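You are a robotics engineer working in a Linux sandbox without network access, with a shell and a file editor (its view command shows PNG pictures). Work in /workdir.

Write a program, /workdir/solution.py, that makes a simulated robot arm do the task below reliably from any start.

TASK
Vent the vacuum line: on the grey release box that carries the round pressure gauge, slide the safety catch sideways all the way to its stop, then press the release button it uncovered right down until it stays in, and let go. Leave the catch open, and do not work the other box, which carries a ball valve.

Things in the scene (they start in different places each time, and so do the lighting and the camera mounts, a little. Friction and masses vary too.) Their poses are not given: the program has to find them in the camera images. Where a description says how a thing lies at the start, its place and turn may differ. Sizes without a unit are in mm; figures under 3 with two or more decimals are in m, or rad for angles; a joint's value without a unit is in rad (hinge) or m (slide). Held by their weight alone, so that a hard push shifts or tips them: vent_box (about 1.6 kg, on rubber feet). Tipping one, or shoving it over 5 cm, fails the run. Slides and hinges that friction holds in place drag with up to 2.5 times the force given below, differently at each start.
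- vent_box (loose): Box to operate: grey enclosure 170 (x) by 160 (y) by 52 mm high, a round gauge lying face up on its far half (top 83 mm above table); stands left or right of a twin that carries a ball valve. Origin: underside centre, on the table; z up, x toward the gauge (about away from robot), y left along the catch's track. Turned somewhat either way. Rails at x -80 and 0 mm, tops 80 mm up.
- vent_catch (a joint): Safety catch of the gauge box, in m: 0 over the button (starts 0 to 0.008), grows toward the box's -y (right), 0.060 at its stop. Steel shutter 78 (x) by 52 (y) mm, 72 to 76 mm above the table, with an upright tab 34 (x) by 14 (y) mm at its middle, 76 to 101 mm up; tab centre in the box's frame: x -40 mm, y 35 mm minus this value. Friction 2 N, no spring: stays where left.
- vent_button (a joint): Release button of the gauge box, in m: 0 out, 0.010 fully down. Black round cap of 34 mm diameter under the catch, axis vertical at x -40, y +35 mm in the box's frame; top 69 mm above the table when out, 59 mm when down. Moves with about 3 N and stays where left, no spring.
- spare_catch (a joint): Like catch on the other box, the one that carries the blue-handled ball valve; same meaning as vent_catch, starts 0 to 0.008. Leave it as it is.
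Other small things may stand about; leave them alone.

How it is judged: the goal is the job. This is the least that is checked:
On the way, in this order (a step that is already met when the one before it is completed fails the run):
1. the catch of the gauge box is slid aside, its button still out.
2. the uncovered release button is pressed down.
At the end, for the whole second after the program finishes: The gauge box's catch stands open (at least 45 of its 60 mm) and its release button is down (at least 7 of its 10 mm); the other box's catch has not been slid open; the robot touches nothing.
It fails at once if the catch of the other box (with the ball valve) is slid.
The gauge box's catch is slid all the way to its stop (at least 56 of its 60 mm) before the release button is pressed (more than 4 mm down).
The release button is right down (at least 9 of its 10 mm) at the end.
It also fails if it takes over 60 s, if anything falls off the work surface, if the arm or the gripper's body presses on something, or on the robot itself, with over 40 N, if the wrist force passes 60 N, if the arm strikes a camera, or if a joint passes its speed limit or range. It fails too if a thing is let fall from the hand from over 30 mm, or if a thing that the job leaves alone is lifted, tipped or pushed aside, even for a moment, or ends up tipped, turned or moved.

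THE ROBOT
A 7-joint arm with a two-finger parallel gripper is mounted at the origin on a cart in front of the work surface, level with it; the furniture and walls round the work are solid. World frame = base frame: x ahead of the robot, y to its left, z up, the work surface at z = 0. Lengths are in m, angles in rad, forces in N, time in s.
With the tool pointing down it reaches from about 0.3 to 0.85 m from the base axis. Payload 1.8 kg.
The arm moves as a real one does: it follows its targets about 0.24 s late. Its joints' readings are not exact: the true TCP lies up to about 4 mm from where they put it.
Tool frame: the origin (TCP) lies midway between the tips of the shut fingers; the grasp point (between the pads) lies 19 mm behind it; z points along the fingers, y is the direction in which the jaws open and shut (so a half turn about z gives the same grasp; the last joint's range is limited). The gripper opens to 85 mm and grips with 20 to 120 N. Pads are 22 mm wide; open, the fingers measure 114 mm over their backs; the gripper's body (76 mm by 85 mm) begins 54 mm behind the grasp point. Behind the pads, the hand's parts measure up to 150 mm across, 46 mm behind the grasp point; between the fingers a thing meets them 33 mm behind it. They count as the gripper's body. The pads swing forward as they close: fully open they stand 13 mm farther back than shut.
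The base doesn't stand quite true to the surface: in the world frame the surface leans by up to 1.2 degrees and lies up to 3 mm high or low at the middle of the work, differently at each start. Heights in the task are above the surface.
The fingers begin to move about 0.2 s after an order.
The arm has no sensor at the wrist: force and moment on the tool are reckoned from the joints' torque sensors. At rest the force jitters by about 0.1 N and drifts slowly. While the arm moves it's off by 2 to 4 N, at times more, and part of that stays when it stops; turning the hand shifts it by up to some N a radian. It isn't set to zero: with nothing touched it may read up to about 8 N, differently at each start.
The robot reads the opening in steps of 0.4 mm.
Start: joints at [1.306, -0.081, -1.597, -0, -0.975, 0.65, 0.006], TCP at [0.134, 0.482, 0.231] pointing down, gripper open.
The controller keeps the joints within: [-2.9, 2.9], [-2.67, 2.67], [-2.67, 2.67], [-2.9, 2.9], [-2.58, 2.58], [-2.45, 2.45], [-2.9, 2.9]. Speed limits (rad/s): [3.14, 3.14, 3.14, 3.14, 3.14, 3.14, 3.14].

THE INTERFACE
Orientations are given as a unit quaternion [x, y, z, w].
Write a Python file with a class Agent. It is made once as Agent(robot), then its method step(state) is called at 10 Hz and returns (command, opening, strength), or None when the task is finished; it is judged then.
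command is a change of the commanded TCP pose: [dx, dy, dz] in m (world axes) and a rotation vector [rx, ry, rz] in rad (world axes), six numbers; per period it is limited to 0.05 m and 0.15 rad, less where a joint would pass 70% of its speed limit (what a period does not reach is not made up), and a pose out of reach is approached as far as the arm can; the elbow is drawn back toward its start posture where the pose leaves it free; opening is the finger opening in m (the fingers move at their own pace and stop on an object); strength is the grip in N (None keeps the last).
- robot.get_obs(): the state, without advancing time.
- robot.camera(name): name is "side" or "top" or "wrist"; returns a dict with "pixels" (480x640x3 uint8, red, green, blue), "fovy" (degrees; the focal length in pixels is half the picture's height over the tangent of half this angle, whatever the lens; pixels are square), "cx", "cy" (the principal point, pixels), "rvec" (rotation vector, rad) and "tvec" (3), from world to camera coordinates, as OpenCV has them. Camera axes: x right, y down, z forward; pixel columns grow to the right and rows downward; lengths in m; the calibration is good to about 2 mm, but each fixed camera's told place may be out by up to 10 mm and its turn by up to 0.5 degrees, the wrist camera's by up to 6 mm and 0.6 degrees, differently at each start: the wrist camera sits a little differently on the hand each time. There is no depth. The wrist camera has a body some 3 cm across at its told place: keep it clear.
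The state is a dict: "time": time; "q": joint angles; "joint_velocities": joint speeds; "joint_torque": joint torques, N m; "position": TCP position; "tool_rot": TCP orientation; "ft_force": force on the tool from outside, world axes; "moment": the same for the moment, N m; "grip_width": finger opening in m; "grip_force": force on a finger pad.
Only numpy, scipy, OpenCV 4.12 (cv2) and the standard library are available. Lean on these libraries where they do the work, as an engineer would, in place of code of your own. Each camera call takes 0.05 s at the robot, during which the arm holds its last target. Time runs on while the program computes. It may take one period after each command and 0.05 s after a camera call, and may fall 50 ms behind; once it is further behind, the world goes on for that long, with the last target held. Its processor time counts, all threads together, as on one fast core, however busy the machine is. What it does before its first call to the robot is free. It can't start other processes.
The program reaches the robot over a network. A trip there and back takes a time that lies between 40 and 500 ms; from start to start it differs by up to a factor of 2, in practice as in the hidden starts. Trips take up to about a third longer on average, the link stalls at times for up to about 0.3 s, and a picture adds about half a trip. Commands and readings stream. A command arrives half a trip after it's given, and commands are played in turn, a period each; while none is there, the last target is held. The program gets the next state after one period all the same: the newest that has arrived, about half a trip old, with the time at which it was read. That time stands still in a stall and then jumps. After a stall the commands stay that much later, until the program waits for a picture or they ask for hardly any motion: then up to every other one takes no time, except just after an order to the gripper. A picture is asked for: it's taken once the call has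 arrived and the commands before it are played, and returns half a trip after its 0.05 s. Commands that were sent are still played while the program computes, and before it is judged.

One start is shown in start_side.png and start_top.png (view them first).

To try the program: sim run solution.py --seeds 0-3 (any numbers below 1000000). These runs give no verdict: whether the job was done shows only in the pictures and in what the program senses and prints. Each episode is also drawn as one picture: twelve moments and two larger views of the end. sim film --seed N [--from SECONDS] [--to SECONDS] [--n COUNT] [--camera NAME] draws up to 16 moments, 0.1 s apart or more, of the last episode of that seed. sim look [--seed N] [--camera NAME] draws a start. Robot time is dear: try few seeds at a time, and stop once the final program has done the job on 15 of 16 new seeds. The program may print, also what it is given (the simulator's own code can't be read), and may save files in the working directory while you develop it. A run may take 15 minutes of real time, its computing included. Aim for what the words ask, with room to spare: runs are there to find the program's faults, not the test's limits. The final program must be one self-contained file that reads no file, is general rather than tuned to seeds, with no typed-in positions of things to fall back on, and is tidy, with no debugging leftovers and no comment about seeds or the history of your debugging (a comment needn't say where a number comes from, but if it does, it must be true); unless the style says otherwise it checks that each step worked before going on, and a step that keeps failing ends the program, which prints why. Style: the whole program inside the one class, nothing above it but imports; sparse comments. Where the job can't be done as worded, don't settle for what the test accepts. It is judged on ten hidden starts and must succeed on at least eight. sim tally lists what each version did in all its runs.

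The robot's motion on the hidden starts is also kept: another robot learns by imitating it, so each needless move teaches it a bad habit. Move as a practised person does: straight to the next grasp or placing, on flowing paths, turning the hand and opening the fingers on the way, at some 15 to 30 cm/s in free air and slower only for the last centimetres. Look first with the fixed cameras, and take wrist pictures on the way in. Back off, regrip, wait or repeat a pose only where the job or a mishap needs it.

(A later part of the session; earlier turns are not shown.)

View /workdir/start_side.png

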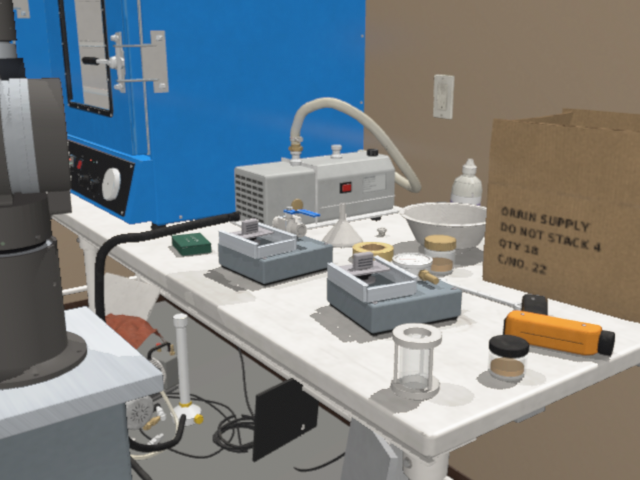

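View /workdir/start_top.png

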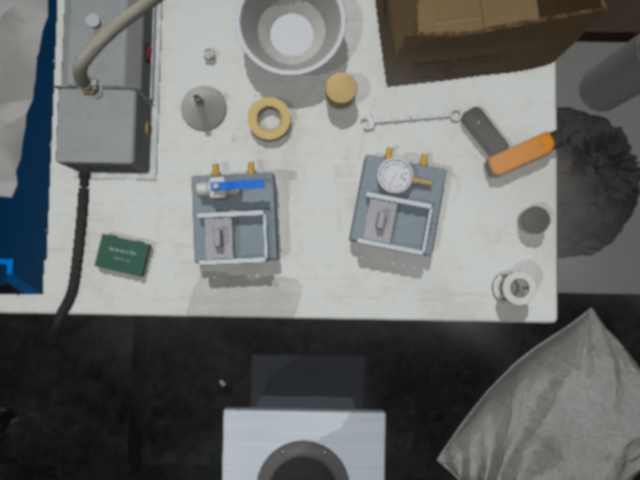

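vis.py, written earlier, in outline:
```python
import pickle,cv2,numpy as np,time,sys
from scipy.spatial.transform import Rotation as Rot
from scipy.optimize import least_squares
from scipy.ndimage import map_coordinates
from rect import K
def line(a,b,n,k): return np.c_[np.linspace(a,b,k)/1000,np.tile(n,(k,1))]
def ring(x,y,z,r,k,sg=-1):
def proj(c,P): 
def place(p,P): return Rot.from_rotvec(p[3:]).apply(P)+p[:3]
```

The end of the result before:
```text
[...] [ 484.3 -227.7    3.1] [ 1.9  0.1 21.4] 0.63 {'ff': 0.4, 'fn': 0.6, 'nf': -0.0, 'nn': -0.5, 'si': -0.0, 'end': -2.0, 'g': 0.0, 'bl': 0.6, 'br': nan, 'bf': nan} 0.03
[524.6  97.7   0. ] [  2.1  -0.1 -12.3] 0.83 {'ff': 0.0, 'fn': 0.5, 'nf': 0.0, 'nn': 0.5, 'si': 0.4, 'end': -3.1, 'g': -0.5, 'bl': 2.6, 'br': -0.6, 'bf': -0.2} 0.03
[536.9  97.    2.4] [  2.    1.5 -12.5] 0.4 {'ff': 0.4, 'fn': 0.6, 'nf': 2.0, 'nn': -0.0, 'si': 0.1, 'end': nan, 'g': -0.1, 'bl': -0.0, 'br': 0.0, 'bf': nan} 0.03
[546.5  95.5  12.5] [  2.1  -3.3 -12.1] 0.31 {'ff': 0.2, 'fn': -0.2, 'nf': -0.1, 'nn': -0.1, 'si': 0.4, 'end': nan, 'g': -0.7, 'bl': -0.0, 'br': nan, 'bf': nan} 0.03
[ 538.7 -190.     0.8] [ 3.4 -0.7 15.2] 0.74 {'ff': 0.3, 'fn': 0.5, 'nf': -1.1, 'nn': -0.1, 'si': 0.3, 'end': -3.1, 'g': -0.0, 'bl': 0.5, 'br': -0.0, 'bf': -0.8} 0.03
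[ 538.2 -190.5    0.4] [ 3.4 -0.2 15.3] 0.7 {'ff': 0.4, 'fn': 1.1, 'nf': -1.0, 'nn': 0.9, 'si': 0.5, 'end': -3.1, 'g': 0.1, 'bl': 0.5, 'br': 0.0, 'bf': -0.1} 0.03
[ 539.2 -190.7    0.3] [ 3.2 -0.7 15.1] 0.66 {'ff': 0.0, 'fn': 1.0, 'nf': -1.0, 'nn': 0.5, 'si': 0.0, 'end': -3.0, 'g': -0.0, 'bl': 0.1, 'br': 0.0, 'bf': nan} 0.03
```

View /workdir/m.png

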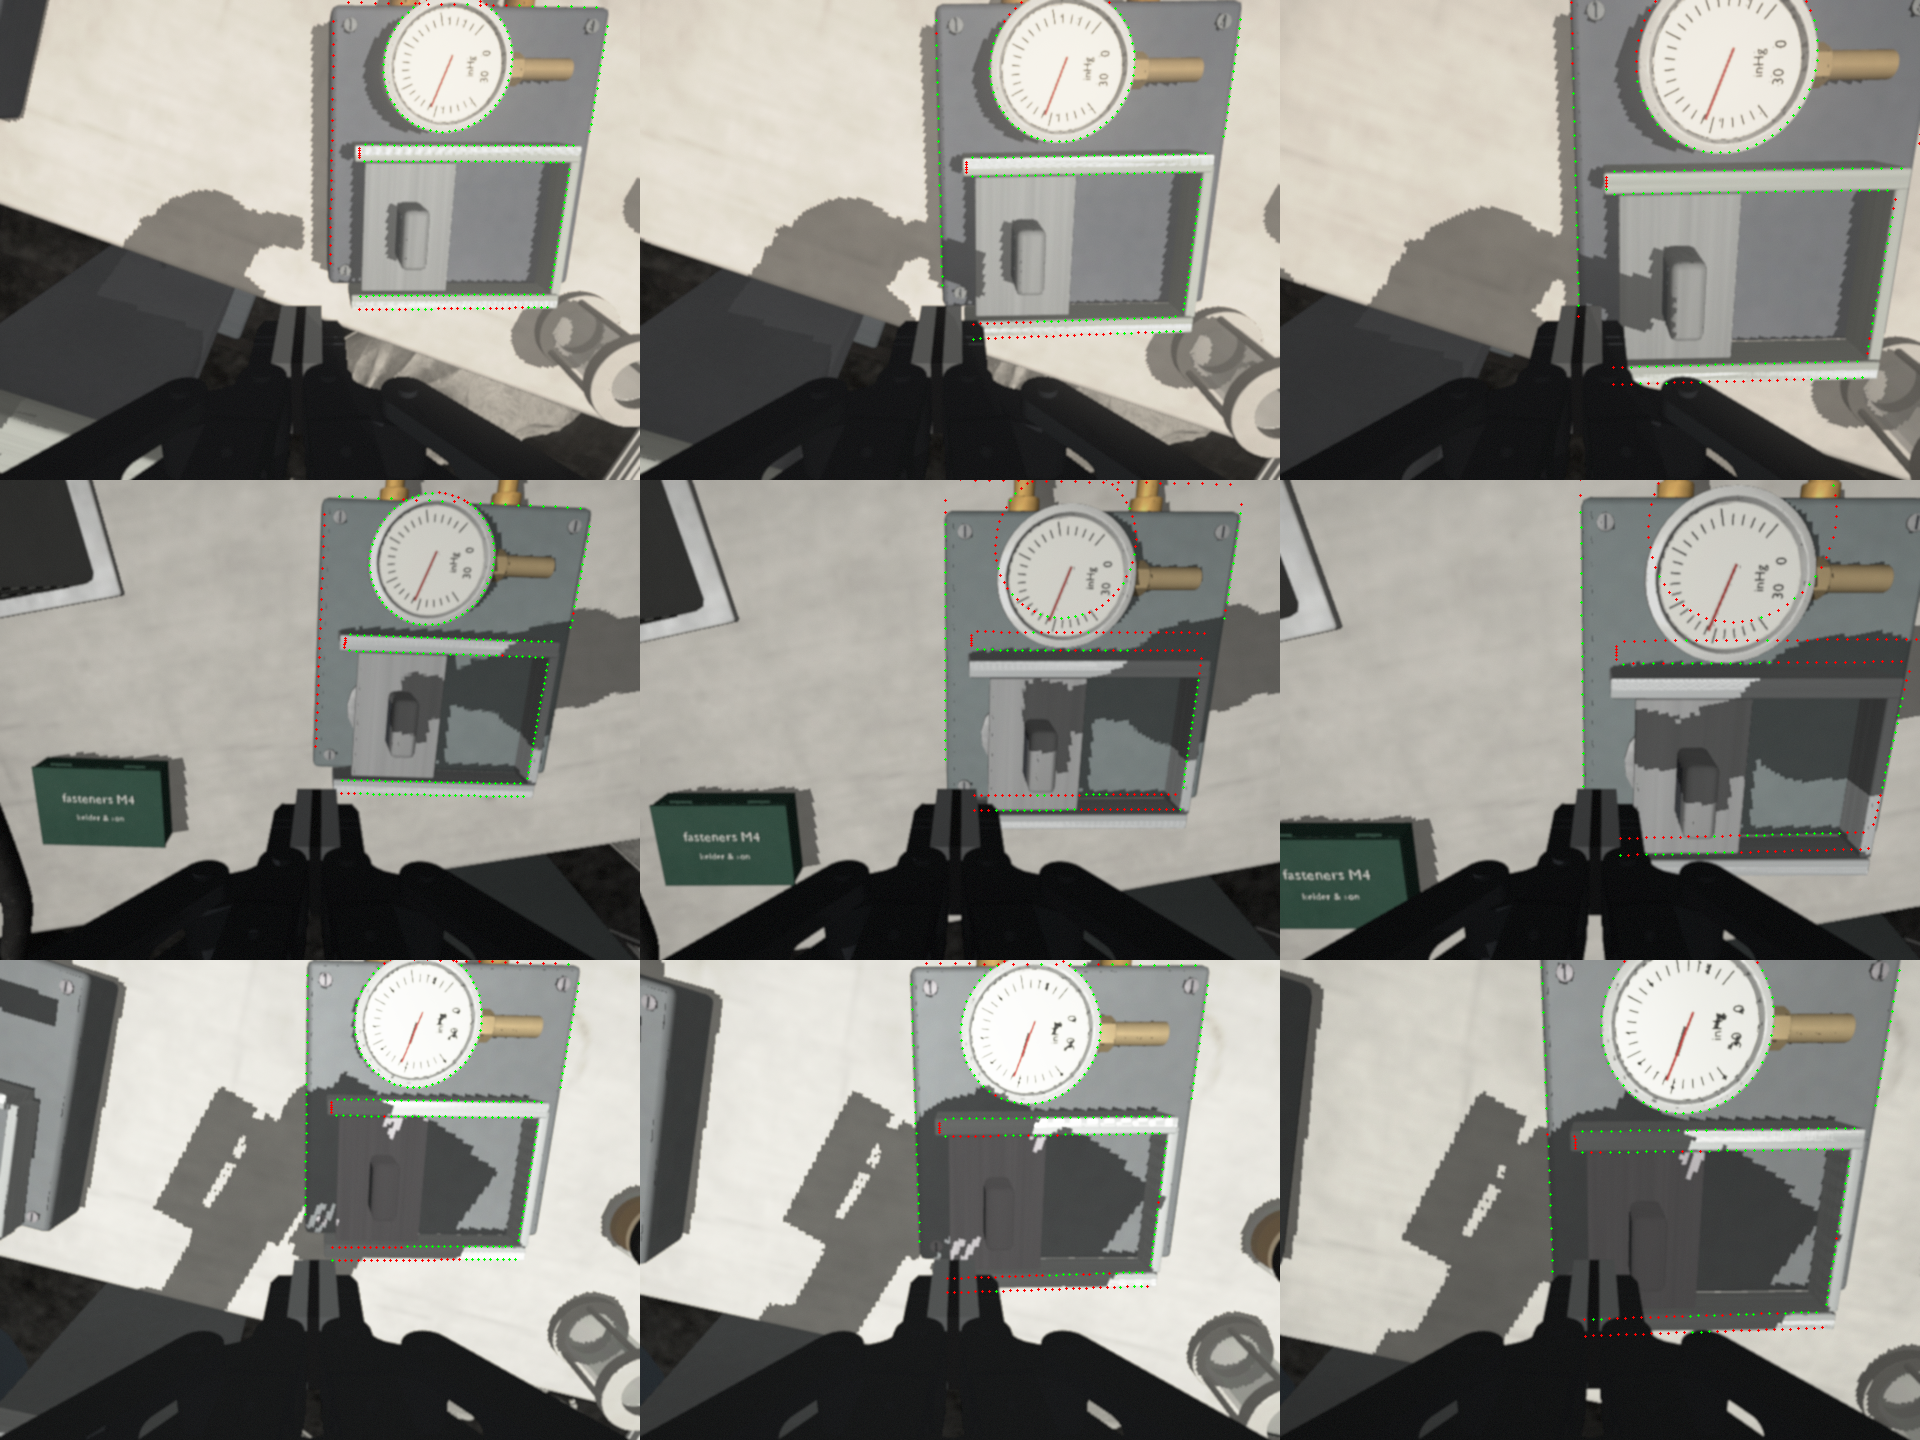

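```bash
cd /workdir; cat > cal.py <<'E'
import vis,pickle,numpy as np,cv2
from vis import *
names='ff fn nf nn si end gx gy gr bl br bf k1 bz'.split()
g0=np.array([9,0,-80,-89,-52,68,50,22,34,80,-80,85,0,50.])
def mk(g):
    ff,fn,nf,nn,si,end,gx,gy,gr,bl,br,bf,k1,bz=g
    return np.vstack([line((ff,-52,80),(ff,64,80),(-1,0,0),30),line((fn,-48,80),(fn,64,80),(1,0,0),30),line((nf,-48,80),(nf,64,80),(-1,0,0),30),line((nn,-52,80),(nn,64,80),(1,0,0),30),line((-76,si,80),(-4,si,80),(0,-1,0),20),line((2,end,80),(7,end,80),(0,-1,0),5),ring(gx,gy,81,gr,60),line((-70,bl,bz),(75,bl,bz),(0,1,0),25),line((15,br,bz),(75,br,bz),(0,-1,0),15),line((bf,-72,bz),(bf,72,bz),(1,0,0),20)])
k1=[0]
def proj(c,P):
    q=Rot.from_rotvec(c['rvec']).apply(P)+c['tvec'];q=q[:,:2]/q[:,2:];q=q*(1+k1[0]*(q**2).sum(1))[:,None];k=K(c);return q*k[0,0]+k[:2,2]
vis.proj=proj
np.set_printoptions(precision=2,suppress=True,linewidth=200)
C=[];P=[]
for n,p in enumerate([(.482,-.229,0,0,0,.375),(.5246,.0977,0,0,0,-.215),(.5387,-.19,0,0,0,.265)]):
    for x in pickle.load(open(f'data/e{n}.pkl','rb'))[1][1:]: C.append(x[1]);P.append(np.array(p))
g=g0.copy()
for it in range(4):
    vis.M=mk(g);k1[0]=g[12];obs=[]
    for i,c in enumerate(C):
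        P[i],r,tg,ok=fit(c,P[i],(10,6,4,4) if it==0 else (4,4))
        u=proj(c,place(P[i],vis.M[:,:3]));t=proj(c,place(P[i],vis.M[:,:3]+1e-3*np.cross(vis.M[:,3:],[0,0,1])))-u
        n=np.c_[t[:,1],-t[:,0]];n/=np.linalg.norm(n,axis=1)[:,None];obs.append((tg,n,ok))
    def f(x):
        g=x[:14];k1[0]=g[12];M=mk(g);o=[(g-g0)*[.1,10,10,.1,.1,.1,.1,.1,.1,10,10,3,.1,.3]]
        Q=x[14:].reshape(-1,6)
        for c,q,(tg,n,ok) in zip(C,Q,obs): o+=[((proj(c,place(q,M[ok,:3]))-tg[ok])*n[ok]).sum(1),q[3:5]/.02]
        return np.concatenate(o)
    s=least_squares(f,np.r_[g,np.ravel(P)],loss='soft_l1',f_scale=.4,x_scale='jac',max_nfev=40);g=s.x[:14];P=list(s.x[14:].reshape(-1,6))
    print(dict(zip(names,g.round(3).tolist())),np.median(abs(s.fun)))
for p in P: print(place(p,np.array([-.04,.035,.08]))*1000,np.degrees(p[3:]))
E
python3 cal.py
```

```text
{'ff': 8.591, 'fn': -0.006, 'nf': -79.982, 'nn': -88.581, 'si': -53.15, 'end': 66.863, 'gx': 49.437, 'gy': 19.648, 'gr': 33.891, 'bl': 80.016, 'br': -80.016, 'bf': 84.334, 'k1': -0.006, 'bz': 48.027} 0.23146016537924333
{'ff': 8.551, 'fn': -0.002, 'nf': -79.985, 'nn': -88.43, 'si': -53.469, 'end': 66.633, 'gx': 49.478, 'gy': 19.213, 'gr': 33.951, 'bl': 80.014, 'br': -80.014, 'bf': 84.398, 'k1': -0.005, 'bz': 48.184} 0.1866490788846468
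{'ff': 8.552, 'fn': 0.005, 'nf': -79.993, 'nn': -88.41, 'si': -53.532, 'end': 66.571, 'gx': 49.492, 'gy': 19.13, 'gr': 33.949, 'bl': 80.01, 'br': -80.009, 'bf': 84.404, 'k1': -0.004, 'bz': 48.176} 0.058994922956339
{'ff': 8.556, 'fn': 0.006, 'nf': -79.994, 'nn': -88.41, 'si': -53.55, 'end': 66.573, 'gx': 49.488, 'gy': 19.114, 'gr': 33.953, 'bl': 80.009, 'br': -80.009, 'bf': 84.404, 'k1': -0.004, 'bz': 48.163} 0.05047677069498658
[ 433.8  -210.97   82.75] [ 0.31  1.12 21.7 ]
[ 434.04 -211.3    82.33] [ 0.01  1.26 21.85]
[ 434.14 -211.36   81.87] [ 0.23  1.26 21.71]
[493.38 140.27  81.45] [  0.05   0.17 -12.1 ]
[493.19 140.76  80.87] [  0.05   0.16 -12.05]
[493.24 141.18  80.47] [ -0.02  -0.13 -12.13]
[ 490.1  -169.43   78.85] [ 0.17 -0.65 15.39]
[ 490.28 -169.69   78.95] [ 0.28 -0.73 15.49]
[ 490.45 -169.67   78.5 ] [ 0.13 -0.88 15.42]
```

```bash
cd /workdir; cat > solution.py <<'E'
import cv2
import numpy as np
from scipy.optimize import least_squares
from scipy.spatial.transform import Rotation as Rot


class Agent:
    """Slides the gauge box's catch open and presses its button, both with the shut fingers."""

    DT = 0.1
    MM = 0.001
    START_TCP = (0.134, 0.482, 0.231)
    # Nominal wrist camera mount in the tool frame.
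    MOUNT_POS = np.array([0.0767, 0.0026, -0.1436])
    MOUNT_ROT = Rot.from_euler("zy", [90, -17.4], degrees=True)
    GRID = 0.0025
    # Box frame, mm.
    TRACK_X, BUTTON_Y, TAB_HALF, TRAVEL = -40, 35, 7, 60
    SLIDE_Z, BUTTON_UP, BUTTON_DOWN = 87, 69, 59
    FINGER_BACK = 7

    class Failure(Exception):
        pass

    def __init__(self, robot):
        self.robot = robot
        line, ring = self.line, self.ring
        # Edge models: rows of a point and the direction from its dark side to its bright side.
        self.top_edges = np.vstack([
            line((8.5, -52, 80), (8.5, 64, 80), (-1, 0, 0), 30),
            line((0, -48, 80), (0, 64, 80), (1, 0, 0), 30),
            line((-80, -48, 80), (-80, 64, 80), (-1, 0, 0), 30),
            line((-88.5, -52, 80), (-88.5, 64, 80), (1, 0, 0), 30),
            line((-76, -53.5, 80), (-4, -53.5, 80), (0, -1, 0), 26),
            line((-76, -59, 80), (-4, -59, 80), (0, 1, 0), 20),
            ring((49.5, 19.1, 81), 34, -1, 64)])
        self.box_edges = np.vstack([
            self.top_edges,
            line((2, 66.6, 80), (7, 66.6, 80), (0, -1, 0), 5),
            line((-70, 80, 48), (75, 80, 48), (0, 1, 0), 25),
            line((15, -80, 48), (75, -80, 48), (0, -1, 0), 15),
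            line((84.4, -72, 48), (84.4, 72, 48), (1, 0, 0), 20)])
        self.job = self.run()

    def step(self, state):
        self.state = state
        try:
            return next(self.job), 0.0, 60.0
        except StopIteration:
            return None
        except self.Failure as why:
            print("Giving up:", why)
            return None

    def run(self):
        self.target = np.array(self.START_TCP)
        ahead = Rot.from_quat(self.state["tool_rot"]).apply([1, 0, 0])
        self.heading = np.arctan2(ahead[1], ahead[0])
        self.box = self.find_gauge_box()
        x = self.TRACK_X
        yield from self.glide([self.at(x, 66, 200), self.at(x, 66, 150)], 0.3, 0.12, blend=0.15)
        self.look()
        yield from self.glide([self.at(x, 66, self.SLIDE_Z), self.at(x, 5, self.SLIDE_Z)], 0.12, 0.02)
        f = []
        for k in range(14):
            yield self.command(self.target + self.at(0, -1.5, 0) - self.at(0, 0, 0))
        for k in range(8):
            yield self.command(self.target)
        self.robot.camera("wrist")
        yield from self.glide([self.at(x, 35, self.SLIDE_Z), self.at(x, 35, 74)], 0.12, 0.02)
        for k in range(6):
            yield self.command(self.target)
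        f0 = self.state["ft_force"][2]
        while self.state["ft_force"][2] - f0 < 14 and self.target[2] > self.at(x, 35, 48)[2]:
            yield self.command(self.target - [0, 0, 0.001])
        for k in range(8):
            yield self.command(self.target)
        yield from self.glide([self.at(x, 35, 130)], 0.15)
        self.robot.camera("wrist")

    # Motion

    def at(self, *point):
        return self.place(self.box, np.array(point) * self.MM)

    def command(self, target, turn=0.0):
        move, self.target = target - self.target, target
        self.heading += turn
        return np.r_[move, 0, 0, turn]

    def glide(self, points, speed, end_speed=0.0, blend=0.01, accel=0.6):
        """Follows the points with rounded corners, squaring the hand to the box on the way."""
        corners = [self.target, *points]
        path, t = [corners[0]], np.linspace(0, 1, 12)[:, None]
        for a, b, c in zip(corners, corners[1:], corners[2:]):
            enter, leave = (b + (p - b) * min(0.8, blend / (np.linalg.norm(p - b) + 1e-9)) for p in (a, c))
            path += list((1 - t) ** 2 * enter + 2 * t * (1 - t) * b + t ** 2 * leave)
        path = np.array(path + [corners[-1]])
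        arc = np.r_[0, np.cumsum(np.linalg.norm(np.diff(path, axis=0), axis=1))]
        turn, done, v = self.box[5] - self.heading, 0.0, 0.0
        while done < arc[-1]:
            left = arc[-1] - done
            dv = accel * self.DT
            v = min(speed, v + dv, np.sqrt(end_speed ** 2 + 2 * accel * left + dv ** 2 / 4) - dv / 2)
            advance = min(max(v, 0.01) * self.DT, left)
            done = arc[-1] if advance == left else done + advance
            point = np.array([np.interp(done, arc, axis) for axis in path.T])
            yield self.command(point, turn * advance / arc[-1])

    # Vision

    @classmethod
    def line(cls, start, end, bright, count):
        return np.c_[np.linspace(start, end, count) * cls.MM, np.tile(bright, (count, 1))]

    @classmethod
    def ring(cls, centre, radius, sign, count):
        a = np.linspace(0, 2 * np.pi, count, endpoint=False)
        out = np.c_[np.cos(a), np.sin(a), 0 * a]
        return np.c_[(centre + radius * out) * cls.MM, sign * out]

    @staticmethod
    def place(pose, points):
        return Rot.from_rotvec(pose[3:]).apply(points) + pose[:3]

    @staticmethod
    def projection(cam):
        f = 240 / np.tan(np.radians(cam["fovy"]) / 2)
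        lens = np.array([[f, 0, cam["cx"]], [0, f, cam["cy"]], [0, 0, 1]])
        return lens @ np.c_[Rot.from_rotvec(cam["rvec"]).as_matrix(), cam["tvec"]]

    def project(self, cam, points):
        matrix = self.projection(cam)
        p = points @ matrix[:, :3].T + matrix[:, 3]
        return p[:, :2] / p[:, 2:]

    @staticmethod
    def brightness(pixels):
        return np.log(pixels.astype(np.float32).mean(2) + 20)

    @staticmethod
    def edge_field(grey):
        slope = np.dstack([cv2.Sobel(grey, -1, 1, 0), cv2.Sobel(grey, -1, 0, 1)]) / 8
        return slope / (np.linalg.norm(slope, axis=2, keepdims=True) + 0.015)

    @staticmethod
    def match(field, points, normals):
        """Best (score, shift) of a set of 2D edge points over an edge field."""
        cells = np.rint(points).astype(int)
        corner = cells.min(0)
        cells -= corner
        template = np.zeros((*(cells.max(0)[::-1] + 1), 2), np.float32)
        np.add.at(template, (cells[:, 1], cells[:, 0]), normals / len(cells))
        _, score, _, where = cv2.minMaxLoc(cv2.matchTemplate(field, template, cv2.TM_CCORR))
        return score, where - corner

    def search(self, cam, corner, size, yaws):
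        """Best (score, pose) of the rails and gauge in a region of the plane of the rail tops."""
        plane = [[self.GRID, 0, corner[0]], [0, self.GRID, corner[1]], [0, 0, 0.08], [0, 0, 1]]
        grey = cv2.GaussianBlur(self.brightness(cam["pixels"]), (0, 0), 0.5)
        plan = cv2.warpPerspective(
            grey, self.projection(cam) @ plane, tuple(int(s / self.GRID * 2) for s in size) if 0 else tuple(int(s / self.GRID) for s in size),
            flags=cv2.INTER_LINEAR | cv2.WARP_INVERSE_MAP, borderMode=cv2.BORDER_REPLICATE)
        field, found = self.edge_field(plan), []
        for yaw in yaws:
            turn = Rot.from_euler("z", yaw).as_matrix()[:2]
            score, shift = self.match(
                field, self.top_edges[:, :3] @ turn.T / self.GRID, self.top_edges[:, 3:] @ turn.T)
            found.append((score, np.r_[corner + shift * self.GRID, 0, 0, 0, yaw]))
        return max(found, key=lambda f: f[0])

    def find_gauge_box(self):
        cam = self.robot.camera("top")
        score, pose = self.search(cam, (0.25, -0.5), (0.6, 1.0), np.radians(np.arange(-52, 53, 4)))
        print('top', score, pose)
        return pose

    def refine(self, cam, edges, pose, stiffness, spans):
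        """Fits the pose to the nearest picture edges; also returns the share of edges that agree."""
        grey = cv2.GaussianBlur(self.brightness(cam["pixels"]), (0, 0), 0.8)
        for span in spans:
            seen = self.project(cam, self.place(pose, edges[:, :3]))
            normal = self.project(cam, self.place(pose, edges[:, :3] + self.MM * edges[:, 3:])) - seen
            normal /= np.linalg.norm(normal, axis=1, keepdims=True)
            offsets = np.arange(-span - 1, span + 1.1, 0.25)
            probes = (seen[:, None] + offsets[:, None] * normal[:, None]).astype(np.float32)
            profile = cv2.remap(grey, probes, None, cv2.INTER_LINEAR, borderMode=cv2.BORDER_REPLICATE)
            rise, offsets = profile[:, 8:] - profile[:, :-8], offsets[4:-4]
            best = (rise * np.exp(-0.5 * (offsets / span) ** 2)).argmax(1)
            inside = ((seen > 4) & (seen < [636, 476])).all(1)
            use = inside & (rise.max(1) > 0.04)
            hits = (seen + offsets[best, None] * normal)[use]

            def residuals(p):
                miss = self.project(cam, self.place(p, edges[use, :3])) - hits
                return np.r_[(miss * normal[use]).sum(1), p * stiffness]

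            fit = least_squares(residuals, pose, loss="cauchy", f_scale=span / 4,
                                x_scale=[1, 1, 1, 10, 10, 10], max_nfev=8)
            pose = fit.x
        return pose, (np.abs(fit.fun[:-6]) < 1.5).sum() / max(inside.sum(), 1)

    def look(self):
        cam = self.robot.camera("wrist")
        score, pose = self.search(cam, self.box[:2] - 0.15, (0.3, 0.3), self.box[5] + np.radians([-4, -2, 0, 2, 4]))
        pose, share = self.refine(cam, self.box_edges, pose, [0, 0, 0, 200, 200, 0], (10, 6, 3, 3))
        print('wrist', score, share, pose)
        self.box = pose
E
cat > tail.py <<'E'


import pickle, glob, copy
_A = Agent
class Agent(_A):
    def __init__(s, robot):
        s.log=[]; s.pics=[]
        class R:
            def camera(_, n):
                c=robot.camera(n); s.pics.append((n,copy.deepcopy(c),len(s.log),copy.deepcopy(getattr(s,'box',None)))); return c
            def get_obs(_): return robot.get_obs()
        super().__init__(R())
        s.fn=f"/workdir/data/r{len(glob.glob('/workdir/data/r*.pkl')):03d}.pkl"; open(s.fn,'w').close()
    def step(s, st):
        o=super().step(st)
        s.log.append((st,s.target.copy(),copy.deepcopy(getattr(s,'box',None))))
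        if o is None: pickle.dump((s.log,s.pics),open(s.fn,'wb')); print(s.fn)
        return o
E
cat > show.py <<'E'
import pickle,sys,numpy as np,cv2
from scipy.spatial.transform import Rotation as R
np.set_printoptions(precision=1,suppress=True,linewidth=200,floatmode='fixed')
rows=[]
for n in sys.argv[1:]:
    log,pics=pickle.load(open(f'data/r{int(n):03d}.pkl','rb'));print('run',n)
    for i,(s,t,b) in enumerate(log):
        if i<pics[1][2]-1: continue
        B=R.from_rotvec(b[3:]).inv()
        print('%.2f'%s['time'],B.apply(t-b[:3])*1e3,B.apply(s['position']-b[:3])*1e3,B.apply(s['ft_force']),'PIC' if i in [p[2] for p in pics] else '')
    rows.append(np.hstack([p[1]['pixels'][...,::-1] for p in (pics[1],pics[2],pics[-1])]))
cv2.imwrite('m.png',np.vstack(rows))
E
python3 -c "
from solution import *
print(Agent.MOUNT_ROT.as_matrix().round(3))"
cat solution.py tail.py > dev.py; sim run dev.py --seeds 2-3; python3 show.py 0 1
```

View /workdir/m.png

```text
[[ 0.    -0.954 -0.299]
 [ 1.     0.     0.   ]
 [ 0.    -0.299  0.954]]
seed 2: ran (13.9 s, 0.13 s of it while the program computed)
  peaks (forces smoothed over 0.04 s; joint_speed as a share of its limit): {'wrist_N': 6.36, 'joint_speed': 0.21}
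  printed:
    top 0.781487226486206 [ 0.54        0.1         0.          0.          0.         -0.20943951]
    wrist 0.7026198506355286 0.9274809160305344 [ 0.52500053  0.09762846  0.00054146  0.00094172  0.00294852 -0.21515818]
    /workdir/data/r000.pkl
seed 3: ran (14.19 s, 0.13 s of it while the program computed)
  peaks (forces smoothed over 0.04 s; joint_speed as a share of its limit): {'wrist_N': 36.28, 'joint_speed': 0.27}
  printed:
    top 0.7317934632301331 [ 0.5425     -0.205       0.          0.          0.          0.27925268]
    wrist 0.573926568031311 0.9058823529411765 [ 5.39377741e-01 -1.91483939e-01 -4.99473823e-04  7.69607799e-03
     -1.75915955e-02  2.67284391e-01]
    /workdir/data/r001.pkl
seed 2 drawn, picture: /workdir/pics/film_7_2.png
seed 3 drawn, picture: /workdir/pics/film_7_3.png
2 run
run 0
2.41 [-40.0  66.0 150.0] [-122.7  106.0  201.1] [-0.3 -2.4 -3.6] 
2.51 [-27.9  70.9 143.5] [-84.0  98.2 194.1] [-1.4 -2.3 -5.8] PIC
2.99 [-30.4  69.9 131.8] [-30.2  71.7 153.4] [-1.4 -2.5 -6.3] 
3.09 [-32.9  68.9 120.1] [-28.4  71.7 152.1] [-1.5 -3.0 -5.6] 
3.20 [-35.4  67.8 108.4] [-27.7  71.6 151.1] [-1.5 -3.0 -5.1] 
3.29 [-37.9  66.8  96.7] [-26.6  72.0 150.6] [-0.9 -3.1 -4.5] 
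3.39 [-39.9  60.5  87.6] [-26.2  72.1 146.9] [ 0.7 -2.7 -3.7] 
3.50 [-40.0  48.5  87.0] [-29.2  70.2 136.5] [-0.5 -4.3 -3.5] 
3.60 [-40.0  36.5  87.0] [-31.7  68.7 125.6] [-0.2 -3.2 -2.2] 
3.70 [-40.0  24.5  87.0] [-33.8  67.4 114.5] [-1.3 -2.9 -3.3] 
3.80 [-40.0  12.5  87.0] [-36.5  65.7 103.5] [-2.1 -2.3 -2.5] 
3.90 [-40.0   5.4  87.0] [-39.4  61.0  93.9] [-1.8 -1.7 -2.9] 
3.99 [-40.0   5.0  87.0] [-41.4  52.3  87.7] [-2.2 -2.2 -4.8] 
4.09 [-40.0   3.5  87.0] [-40.1  44.9  87.4] [-3.4  3.3 -4.4] 
4.20 [-40.0   2.0  87.0] [-37.5  33.0  87.4] [-2.9  1.8 -5.5] 
4.30 [-40.0   0.5  87.0] [-38.2  21.3  87.4] [-0.3  0.9 -6.4] 
4.40 [-40.0  -1.0  87.0] [-39.2  12.9  87.5] [ 1.2  1.9 -5.5] 
4.50 [-40.0  -2.5  87.0] [-39.5   8.6  87.4] [-0.2  3.9 -5.8] 
4.60 [-40.0  -4.0  87.0] [-39.7   5.6  87.4] [-0.2  3.2 -4.9] 
4.70 [-40.0  -5.5  87.0] [-39.8   3.6  87.3] [ 0.0  2.7 -5.0] 
4.80 [-40.0  -7.0  87.0] [-40.0   1.7  87.3] [ 0.5  3.0 -5.7] 
4.90 [-40.0  -8.5  87.0] [-40.1   0.0  87.3] [ 0.5  2.8 -5.7] 
5.00 [-40.0 -10.0  87.0] [-40.2  -1.7  87.3] [ 0.1  3.4 -6.2] 
5.10 [-40.0 -11.5  87.0] [-40.3  -3.5  87.2] [ 0.1  2.6 -6.5] 
5.20 [-40.0 -13.0  87.0] [-40.3  -5.0  87.2] [-0.5  2.7 -6.3] 
5.29 [-40.0 -14.5  87.0] [-40.3  -6.4  87.2] [-0.9  2.6 -6.3] 
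5.39 [-40.0 -16.0  87.0] [-40.3  -7.9  87.2] [-1.7  2.2 -6.1] 
5.49 [-40.0 -16.0  87.0] [-40.3  -9.4  87.2] [-2.0  2.3 -5.9] 
5.60 [-40.0 -16.0  87.0] [-40.3 -11.1  87.2] [-2.2  2.3 -6.3] 
5.70 [-40.0 -16.0  87.0] [-40.3 -12.6  87.2] [-1.9  2.0 -5.7] 
5.80 [-40.0 -16.0  87.0] [-40.3 -14.0  87.3] [-2.2  1.7 -5.5] 
5.90 [-40.0 -16.0  87.0] [-40.3 -15.3  87.3] [-2.7  1.8 -5.3] 
6.00 [-40.0 -16.0  87.0] [-40.2 -15.8  87.3] [-2.6  1.9 -5.4] 
6.09 [-40.0 -16.0  87.0] [-40.2 -16.1  87.3] [-2.7  2.3 -5.5] 
6.20 [-40.0 -16.0  87.0] [-40.2 -16.2  87.3] [-2.3  2.2 -5.4] 
6.29 [-40.0 -10.0  87.0] [-40.2 -16.3  87.3] [-2.5  2.1 -5.3] PIC
6.78 [-40.0   2.0  87.0] [-40.2 -16.4  87.3] [-2.3  1.8 -5.5] 
6.89 [-40.0  14.0  87.0] [-40.2 -16.4  87.3] [-2.1  2.1 -5.4] 
6.99 [-40.0  26.0  87.0] [-40.2 -16.4  87.3] [-2.4  2.0 -5.3] 
7.08 [-40.0  34.7  80.2] [-40.2 -16.4  87.3] [-2.5  2.1 -5.4] 
7.19 [-40.0  35.0  74.0] [-41.2 -14.7  87.3] [-3.0 -2.9 -1.6] 
7.29 [-40.0  35.0  74.0] [-42.2  -6.4  86.6] [-3.8 -3.5 -3.4] 
7.39 [-40.0  35.0  74.0] [-40.5   5.4  87.0] [-2.2 -1.0 -4.7] 
7.48 [-40.0  35.0  74.0] [-39.6  16.4  86.3] [-3.3 -1.8 -4.9] 
7.59 [-40.0  35.0  74.0] [-40.0  25.8  81.9] [-2.3 -2.3 -3.7] 
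7.68 [-40.0  35.0  74.0] [-41.6  29.1  77.5] [-2.6 -3.5 -5.4] 
7.79 [-40.0  35.0  74.0] [-41.5  31.3  75.3] [-2.5 -2.5 -6.0] 
7.89 [-40.0  35.0  73.0] [-40.5  32.9  75.1] [-2.1 -3.1 -5.6] 
7.99 [-40.0  35.0  72.0] [-40.3  33.7  74.8] [-2.2 -3.5 -5.4] 
8.09 [-40.0  35.0  71.0] [-40.2  34.1  74.6] [-2.2 -3.0 -4.8] 
8.19 [-40.0  35.0  70.0] [-40.2  34.3  74.5] [-2.0 -3.1 -5.2] 
8.28 [-40.0  35.0  69.0] [-40.1  34.5  74.3] [-2.2 -3.2 -4.9] 
8.38 [-40.0  35.0  68.0] [-39.9  34.7  73.9] [-2.3 -3.3 -4.7] 
8.49 [-40.0  35.0  67.0] [-39.5  35.0  73.4] [-1.4 -3.3 -5.0] 
8.59 [-40.0  35.0  66.0] [-39.1  35.2  72.8] [-1.7 -3.5 -5.4] 
8.68 [-40.0  35.0  65.0] [-38.7  35.5  72.3] [-1.6 -3.5 -5.0] 
8.78 [-40.0  35.0  64.0] [-38.3  35.7  71.8] [-1.5 -3.7 -5.5] 
8.89 [-40.0  35.0  63.0] [-38.0  35.8  70.9] [-0.9 -3.4 -4.8] 
8.98 [-40.0  35.0  62.0] [-39.0  35.3  69.1] [-0.7 -2.9 -5.2] 
9.09 [-40.0  35.0  61.0] [-39.7  35.0  67.4] [-1.3 -2.8 -4.8] 
9.18 [-40.0  35.0  60.0] [-39.8  34.9  66.3] [-1.3 -3.5 -5.0] 
9.29 [-40.0  35.0  59.0] [-40.0  34.8  65.0] [-1.2 -3.7 -5.3] 
9.39 [-40.0  35.0  58.0] [-40.0  34.7  64.0] [-1.4 -3.4 -4.9] 
9.48 [-39.9  35.0  57.0] [-40.1  34.7  63.0] [-2.0 -3.6 -4.5] 
9.58 [-39.9  35.0  56.0] [-40.1  34.7  62.0] [-2.0 -3.8 -4.4] 
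9.69 [-39.9  35.0  55.0] [-40.1  34.7  60.9] [-2.0 -3.6 -4.0] 
9.78 [-39.9  35.0  54.0] [-40.1  34.7  59.9] [-2.2 -3.3 -3.8] 
9.88 [-39.9  35.0  53.0] [-40.1  34.7  58.9] [-2.2 -3.3 -4.5] 
9.98 [-39.9  35.0  52.0] [-40.1  34.7  57.9] [-2.1 -3.8 -4.7] 
10.09 [-39.9  35.0  51.0] [-40.1  34.7  56.9] [-1.9 -3.5 -4.9] 
10.18 [-39.9  35.0  50.0] [-40.1  34.7  56.0] [-2.0 -3.9 -5.0] 
10.28 [-39.9  35.0  49.0] [-40.1  34.7  55.0] [-1.9 -3.5 -5.2] 
10.39 [-39.9  35.0  48.0] [-40.1  34.7  53.9] [-1.9 -3.5 -4.9] 
10.49 [-39.9  35.0  48.0] [-40.1  34.7  52.9] [-2.1 -4.2 -5.6] 
10.59 [-39.9  35.0  48.0] [-40.1  34.7  51.9] [-1.8 -4.1 -5.2] 
10.69 [-39.9  35.0  48.0] [-40.1  34.7  50.9] [-1.2 -3.3 -4.8] 
10.79 [-39.9  35.0  48.0] [-40.1  34.7  49.9] [-1.4 -3.5 -5.1] 
10.88 [-39.9  35.0  48.0] [-40.2  34.6  49.1] [-1.7 -4.1 -5.6] 
10.98 [-39.9  35.0  48.0] [-40.2  34.6  48.6] [-1.1 -4.1 -5.4] 
11.09 [-39.9  35.0  48.0] [-40.1  34.7  48.5] [-1.0 -4.2 -5.3] 
11.19 [-39.9  35.0  48.0] [-40.1  34.7  48.4] [-1.0 -4.3 -5.2] 
11.28 [-39.9  35.0  54.0] [-40.1  34.7  48.4] [-1.1 -4.0 -5.0] 
11.39 [-39.9  35.0  66.0] [-40.1  34.7  48.3] [-1.2 -4.3 -5.1] 
11.49 [-40.0  35.0  81.0] [-40.1  34.7  48.3] [-1.2 -4.3 -5.2] 
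11.58 [-40.0  35.0  96.0] [-40.1  34.7  48.3] [-0.9 -4.3 -5.3] 
11.69 [-40.0  35.0 111.0] [-40.1  34.7  48.3] [-1.0 -4.5 -5.0] 
11.79 [-40.0  35.0 123.4] [-40.8  34.4  48.9] [ 0.2 -3.5 -5.3] 
11.89 [-40.0  35.0 129.8] [-44.2  32.8  56.0] [-2.0 -3.4 -6.1] 
11.99 [-40.0  35.0 130.0] [-41.2  34.4  71.2] [-1.0 -2.2 -3.5] 
12.09 [-40.0  35.0 130.0] [-39.7  35.2  87.1] [-1.3 -3.1 -5.6] PIC
run 1
3.04 [-40.0  66.0 150.0] [-63.4 161.5 200.5] [ 2.0 -1.4  0.6] 
3.14 [-38.7  53.7 145.1] [-55.2 119.6 196.3] [ 1.4 -2.5  0.6] PIC
3.53 [-39.0  56.2 133.4] [-43.9  60.2 156.0] [ 1.4 -2.8 -0.1] 
3.63 [-39.2  58.7 121.6] [-41.0  56.2 154.2] [ 0.6 -2.0 -1.3] 
3.73 [-39.5  61.2 109.9] [-39.4  54.2 152.9] [ 0.0 -1.2 -0.4] 
3.83 [-39.8  63.6  98.1] [-37.3  52.9 150.9] [ 0.1 -0.5 -0.3] 
3.93 [-40.0  60.6  87.7] [-35.4  51.6 145.4] [ 1.9 -1.9  0.5] 
4.03 [-40.0  48.7  87.0] [-38.9  54.2 132.8] [ 0.8 -1.1 -0.1] 
4.13 [-40.0  36.7  87.0] [-39.8  57.3 120.5] [ 0.4 -2.2  0.9] 
4.23 [-40.0  24.7  87.0] [-39.9  59.8 109.0] [ 1.0 -1.2  1.0] 
4.33 [-40.0  12.7  87.0] [-40.4  60.0  98.5] [-1.2 -2.1 -0.4] 
4.43 [-40.0   5.4  87.0] [-39.7  56.3  91.8] [ 0.2 -1.5  1.4] 
4.53 [-40.0   5.0  87.0] [-42.0  49.1  86.5] [-0.7  0.6  5.3] 
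4.63 [-40.0   3.5  87.0] [-41.8  36.9  86.5] [-0.4  2.6  5.5] 
4.72 [-40.0   2.0  87.0] [-41.6  25.9  86.6] [-2.0  1.9  4.8] 
4.83 [-40.0   0.5  87.0] [-41.5  14.8  86.6] [-1.7  2.7  5.0] 
4.93 [-40.0  -1.0  87.0] [-41.4   9.4  86.6] [-1.9  1.6  3.0] 
5.03 [-40.0  -2.5  87.0] [-41.3   6.5  86.7] [-2.2  1.4  1.7] 
5.13 [-40.0  -4.0  87.0] [-41.1   4.2  86.7] [-1.0  1.0  0.7] 
5.23 [-40.0  -5.5  87.0] [-40.7   2.2  86.8] [-0.4  1.9 -0.9] 
5.33 [-40.0  -7.0  87.0] [-40.4   0.6  86.9] [ 0.0  1.7 -0.9] 
5.43 [-40.0  -8.5  87.0] [-40.2  -1.3  87.1] [ 0.2  1.3 -1.3] 
5.53 [-40.0 -10.0  87.0] [-40.1  -2.9  87.1] [ 0.9  1.3 -1.4] 
5.63 [-40.0 -11.5  87.0] [-40.1  -4.4  87.2] [ 1.5  0.8 -1.7] 
5.73 [-40.0 -13.0  87.0] [-40.2  -5.6  87.2] [ 2.7  2.6 -0.6] 
5.83 [-40.0 -14.5  87.0] [-40.3  -5.8  87.2] [4.0 5.2 0.0] 
5.93 [-40.0 -16.0  87.0] [-40.2  -7.7  87.2] [ 3.0  4.3 -0.9] 
6.03 [-40.0 -16.0  87.0] [-40.2  -9.0  87.2] [ 3.2  5.4 -0.5] 
6.12 [-40.0 -16.0  87.0] [-40.2 -10.4  87.2] [ 3.1  5.7 -0.4] 
6.23 [-40.0 -16.0  87.0] [-40.2 -12.0  87.2] [2.9 5.5 0.7] 
6.33 [-40.0 -16.0  87.0] [-40.2 -13.4  87.2] [3.4 5.1 0.8] 
6.43 [-40.0 -16.0  87.0] [-40.2 -14.2  87.2] [3.3 5.3 1.1] 
6.53 [-40.0 -16.0  87.0] [-40.2 -14.6  87.2] [3.2 5.7 1.6] 
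6.63 [-40.0 -16.0  87.0] [-40.2 -14.8  87.2] [3.6 5.9 1.5] 
6.73 [-40.0 -16.0  87.0] [-40.2 -14.8  87.2] [3.5 5.9 1.6] 
6.83 [-40.0 -10.0  87.0] [-40.2 -14.9  87.2] [3.1 5.9 1.7] PIC
7.22 [-40.0   2.0  87.0] [-40.2 -14.9  87.2] [3.1 5.6 1.4] 
7.32 [-40.0  14.0  87.0] [-40.2 -14.9  87.2] [3.1 5.9 1.5] 
7.42 [-40.0  26.0  87.0] [-40.2 -14.9  87.2] [3.1 5.9 1.5] 
7.51 [-40.0  34.7  80.2] [-40.1 -14.9  87.3] [ 2.6  3.8 -0.0] 
7.62 [-40.0  35.0  74.0] [-36.9 -12.4  88.8] [ 2.9 -2.8  1.1] 
7.72 [-40.0  35.0  74.0] [-38.0  -1.1  88.8] [ 2.4 -1.7  0.9] 
7.81 [-40.0  35.0  74.0] [-39.1  10.6  88.0] [ 1.4 -1.8 -0.6] 
7.92 [-40.0  35.0  74.0] [-38.6  21.9  85.5] [ 1.8 -2.4 -0.1] 
8.02 [-40.0  35.0  74.0] [-39.6  28.9  80.4] [ 1.6 -1.7  0.4] 
8.12 [-40.0  35.0  74.0] [-40.8  32.5  76.6] [ 0.7 -2.3  0.3] 
8.22 [-40.0  35.0  74.0] [-40.8  33.6  75.3] [ 0.9 -2.5 -0.5] 
8.32 [-40.0  35.0  73.0] [-40.7  34.1  74.9] [ 0.8 -2.8 -0.3] 
8.42 [-40.0  35.0  72.0] [-40.8  34.4  74.6] [ 0.9 -2.9 -0.5] 
8.52 [-40.1  35.0  71.0] [-40.9  34.6  74.4] [ 0.9 -2.6 -0.5] 
8.62 [-40.1  35.0  70.0] [-40.9  34.7  74.3] [ 0.8 -2.3 -0.7] 
8.72 [-40.1  35.0  69.0] [-41.0  34.9  74.1] [ 0.8 -2.1 -0.5] 
8.82 [-40.1  35.0  68.0] [-41.1  35.0  73.7] [ 0.9 -2.0 -0.8] 
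8.92 [-40.1  35.0  67.0] [-40.4  34.5  73.4] [ 0.7 -1.6 -0.5] 
9.02 [-40.1  35.0  66.0] [-40.0  34.3  73.1] [ 1.2 -1.7 -0.7] 
9.12 [-40.2  35.0  65.0] [-39.7  34.1  72.3] [ 1.4 -1.6 -0.4] 
9.21 [-40.2  34.9  64.0] [-40.1  34.3  70.7] [ 0.3 -1.6 -0.2] 
9.32 [-40.2  34.9  63.0] [-40.4  34.6  68.9] [ 0.4 -1.1 -0.2] 
9.42 [-40.2  34.9  62.0] [-40.4  34.7  67.6] [ 0.2 -1.4 -0.5] 
9.52 [-40.2  34.9  61.0] [-40.4  34.8  66.5] [ 0.4 -1.3 -0.0] 
9.62 [-40.3  34.9  60.0] [-40.5  34.7  65.4] [ 0.4 -1.4  2.8] 
9.72 [-40.3  34.9  59.0] [-40.4  34.7  65.2] [-0.4 -0.5  5.7] 
9.82 [-40.3  34.9  58.0] [-40.4  34.7  64.2] [-0.0 -0.4  5.4] 
9.92 [-40.3  34.9  57.0] [-40.4  34.7  63.0] [-0.4 -0.4  5.5] 
10.02 [-40.3  34.9  56.0] [-40.4  34.7  62.0] [0.1 0.0 6.1] 
10.12 [-40.3  34.9  55.0] [-40.4  34.7  61.1] [-0.0  0.0  5.7] 
10.22 [-40.4  34.9  54.0] [-40.4  34.7  60.1] [ 0.0 -0.4  5.8] 
10.32 [-40.4  34.9  53.0] [-40.4  34.7  59.1] [-0.1 -0.4  5.5] 
10.42 [-40.4  34.9  52.0] [-40.4  34.7  58.1] [-0.6 -0.1  5.3] 
10.51 [-40.4  34.9  51.0] [-40.4  34.7  57.1] [-0.7 -0.1  5.8] 
10.62 [-40.4  34.9  50.0] [-40.4  34.7  56.1] [-0.6  0.2  5.4] 
10.72 [-40.5  34.9  49.0] [-40.4  34.6  55.4] [-0.6  0.3  7.0] 
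10.82 [-40.5  34.9  48.0] [-40.4  34.6  55.3] [-1.2  1.2 13.3] 
10.92 [-40.5  34.9  48.0] [-40.4  34.6  55.2] [-2.3  2.0 17.6] 
11.02 [-40.5  34.9  48.0] [-40.4  34.6  55.1] [-2.8  2.8 22.2] 
11.12 [-40.5  34.9  48.0] [-40.4  34.6  55.0] [-3.6  3.6 27.0] 
11.22 [-40.5  34.9  48.0] [-40.3  34.6  55.0] [-4.6  4.3 31.0] 
11.32 [-40.5  34.9  48.0] [-40.3  34.6  54.9] [-5.3  4.7 33.2] 
11.42 [-40.5  34.9  48.0] [-40.3  34.6  54.9] [-5.2  4.8 34.4] 
11.52 [-40.5  34.9  48.0] [-40.3  34.6  54.9] [-5.3  5.1 34.6] 
11.61 [-40.5  34.9  48.0] [-40.3  34.6  54.9] [-5.4  5.2 35.0] 
11.71 [-40.4  34.9  54.0] [-40.3  34.6  54.9] [-5.5  5.4 35.1] 
11.82 [-40.4  34.9  66.0] [-40.3  34.6  54.9] [-5.5  5.1 34.9] 
11.92 [-40.3  34.9  81.0] [-40.3  34.6  54.9] [-5.4  5.2 35.0] 
12.02 [-40.2  34.9  96.0] [-40.3  34.6  54.9] [-5.6  5.2 35.1] 
12.12 [-40.1  35.0 111.0] [-40.3  34.6  54.9] [-5.3  5.2 34.2] 
12.22 [-40.0  35.0 123.4] [-40.4  34.7  55.3] [-0.3  0.0  5.4] 
12.32 [-40.0  35.0 129.8] [-44.2  37.2  60.3] [-0.1 -1.5 -2.8] 
12.41 [-40.0  35.0 130.0] [-42.6  36.4  74.7] [ 0.4 -2.4  0.3] 
12.52 [-40.0  35.0 130.0] [-39.6  34.7  94.0] [ 0.8 -0.7 -1.0] PIC
```

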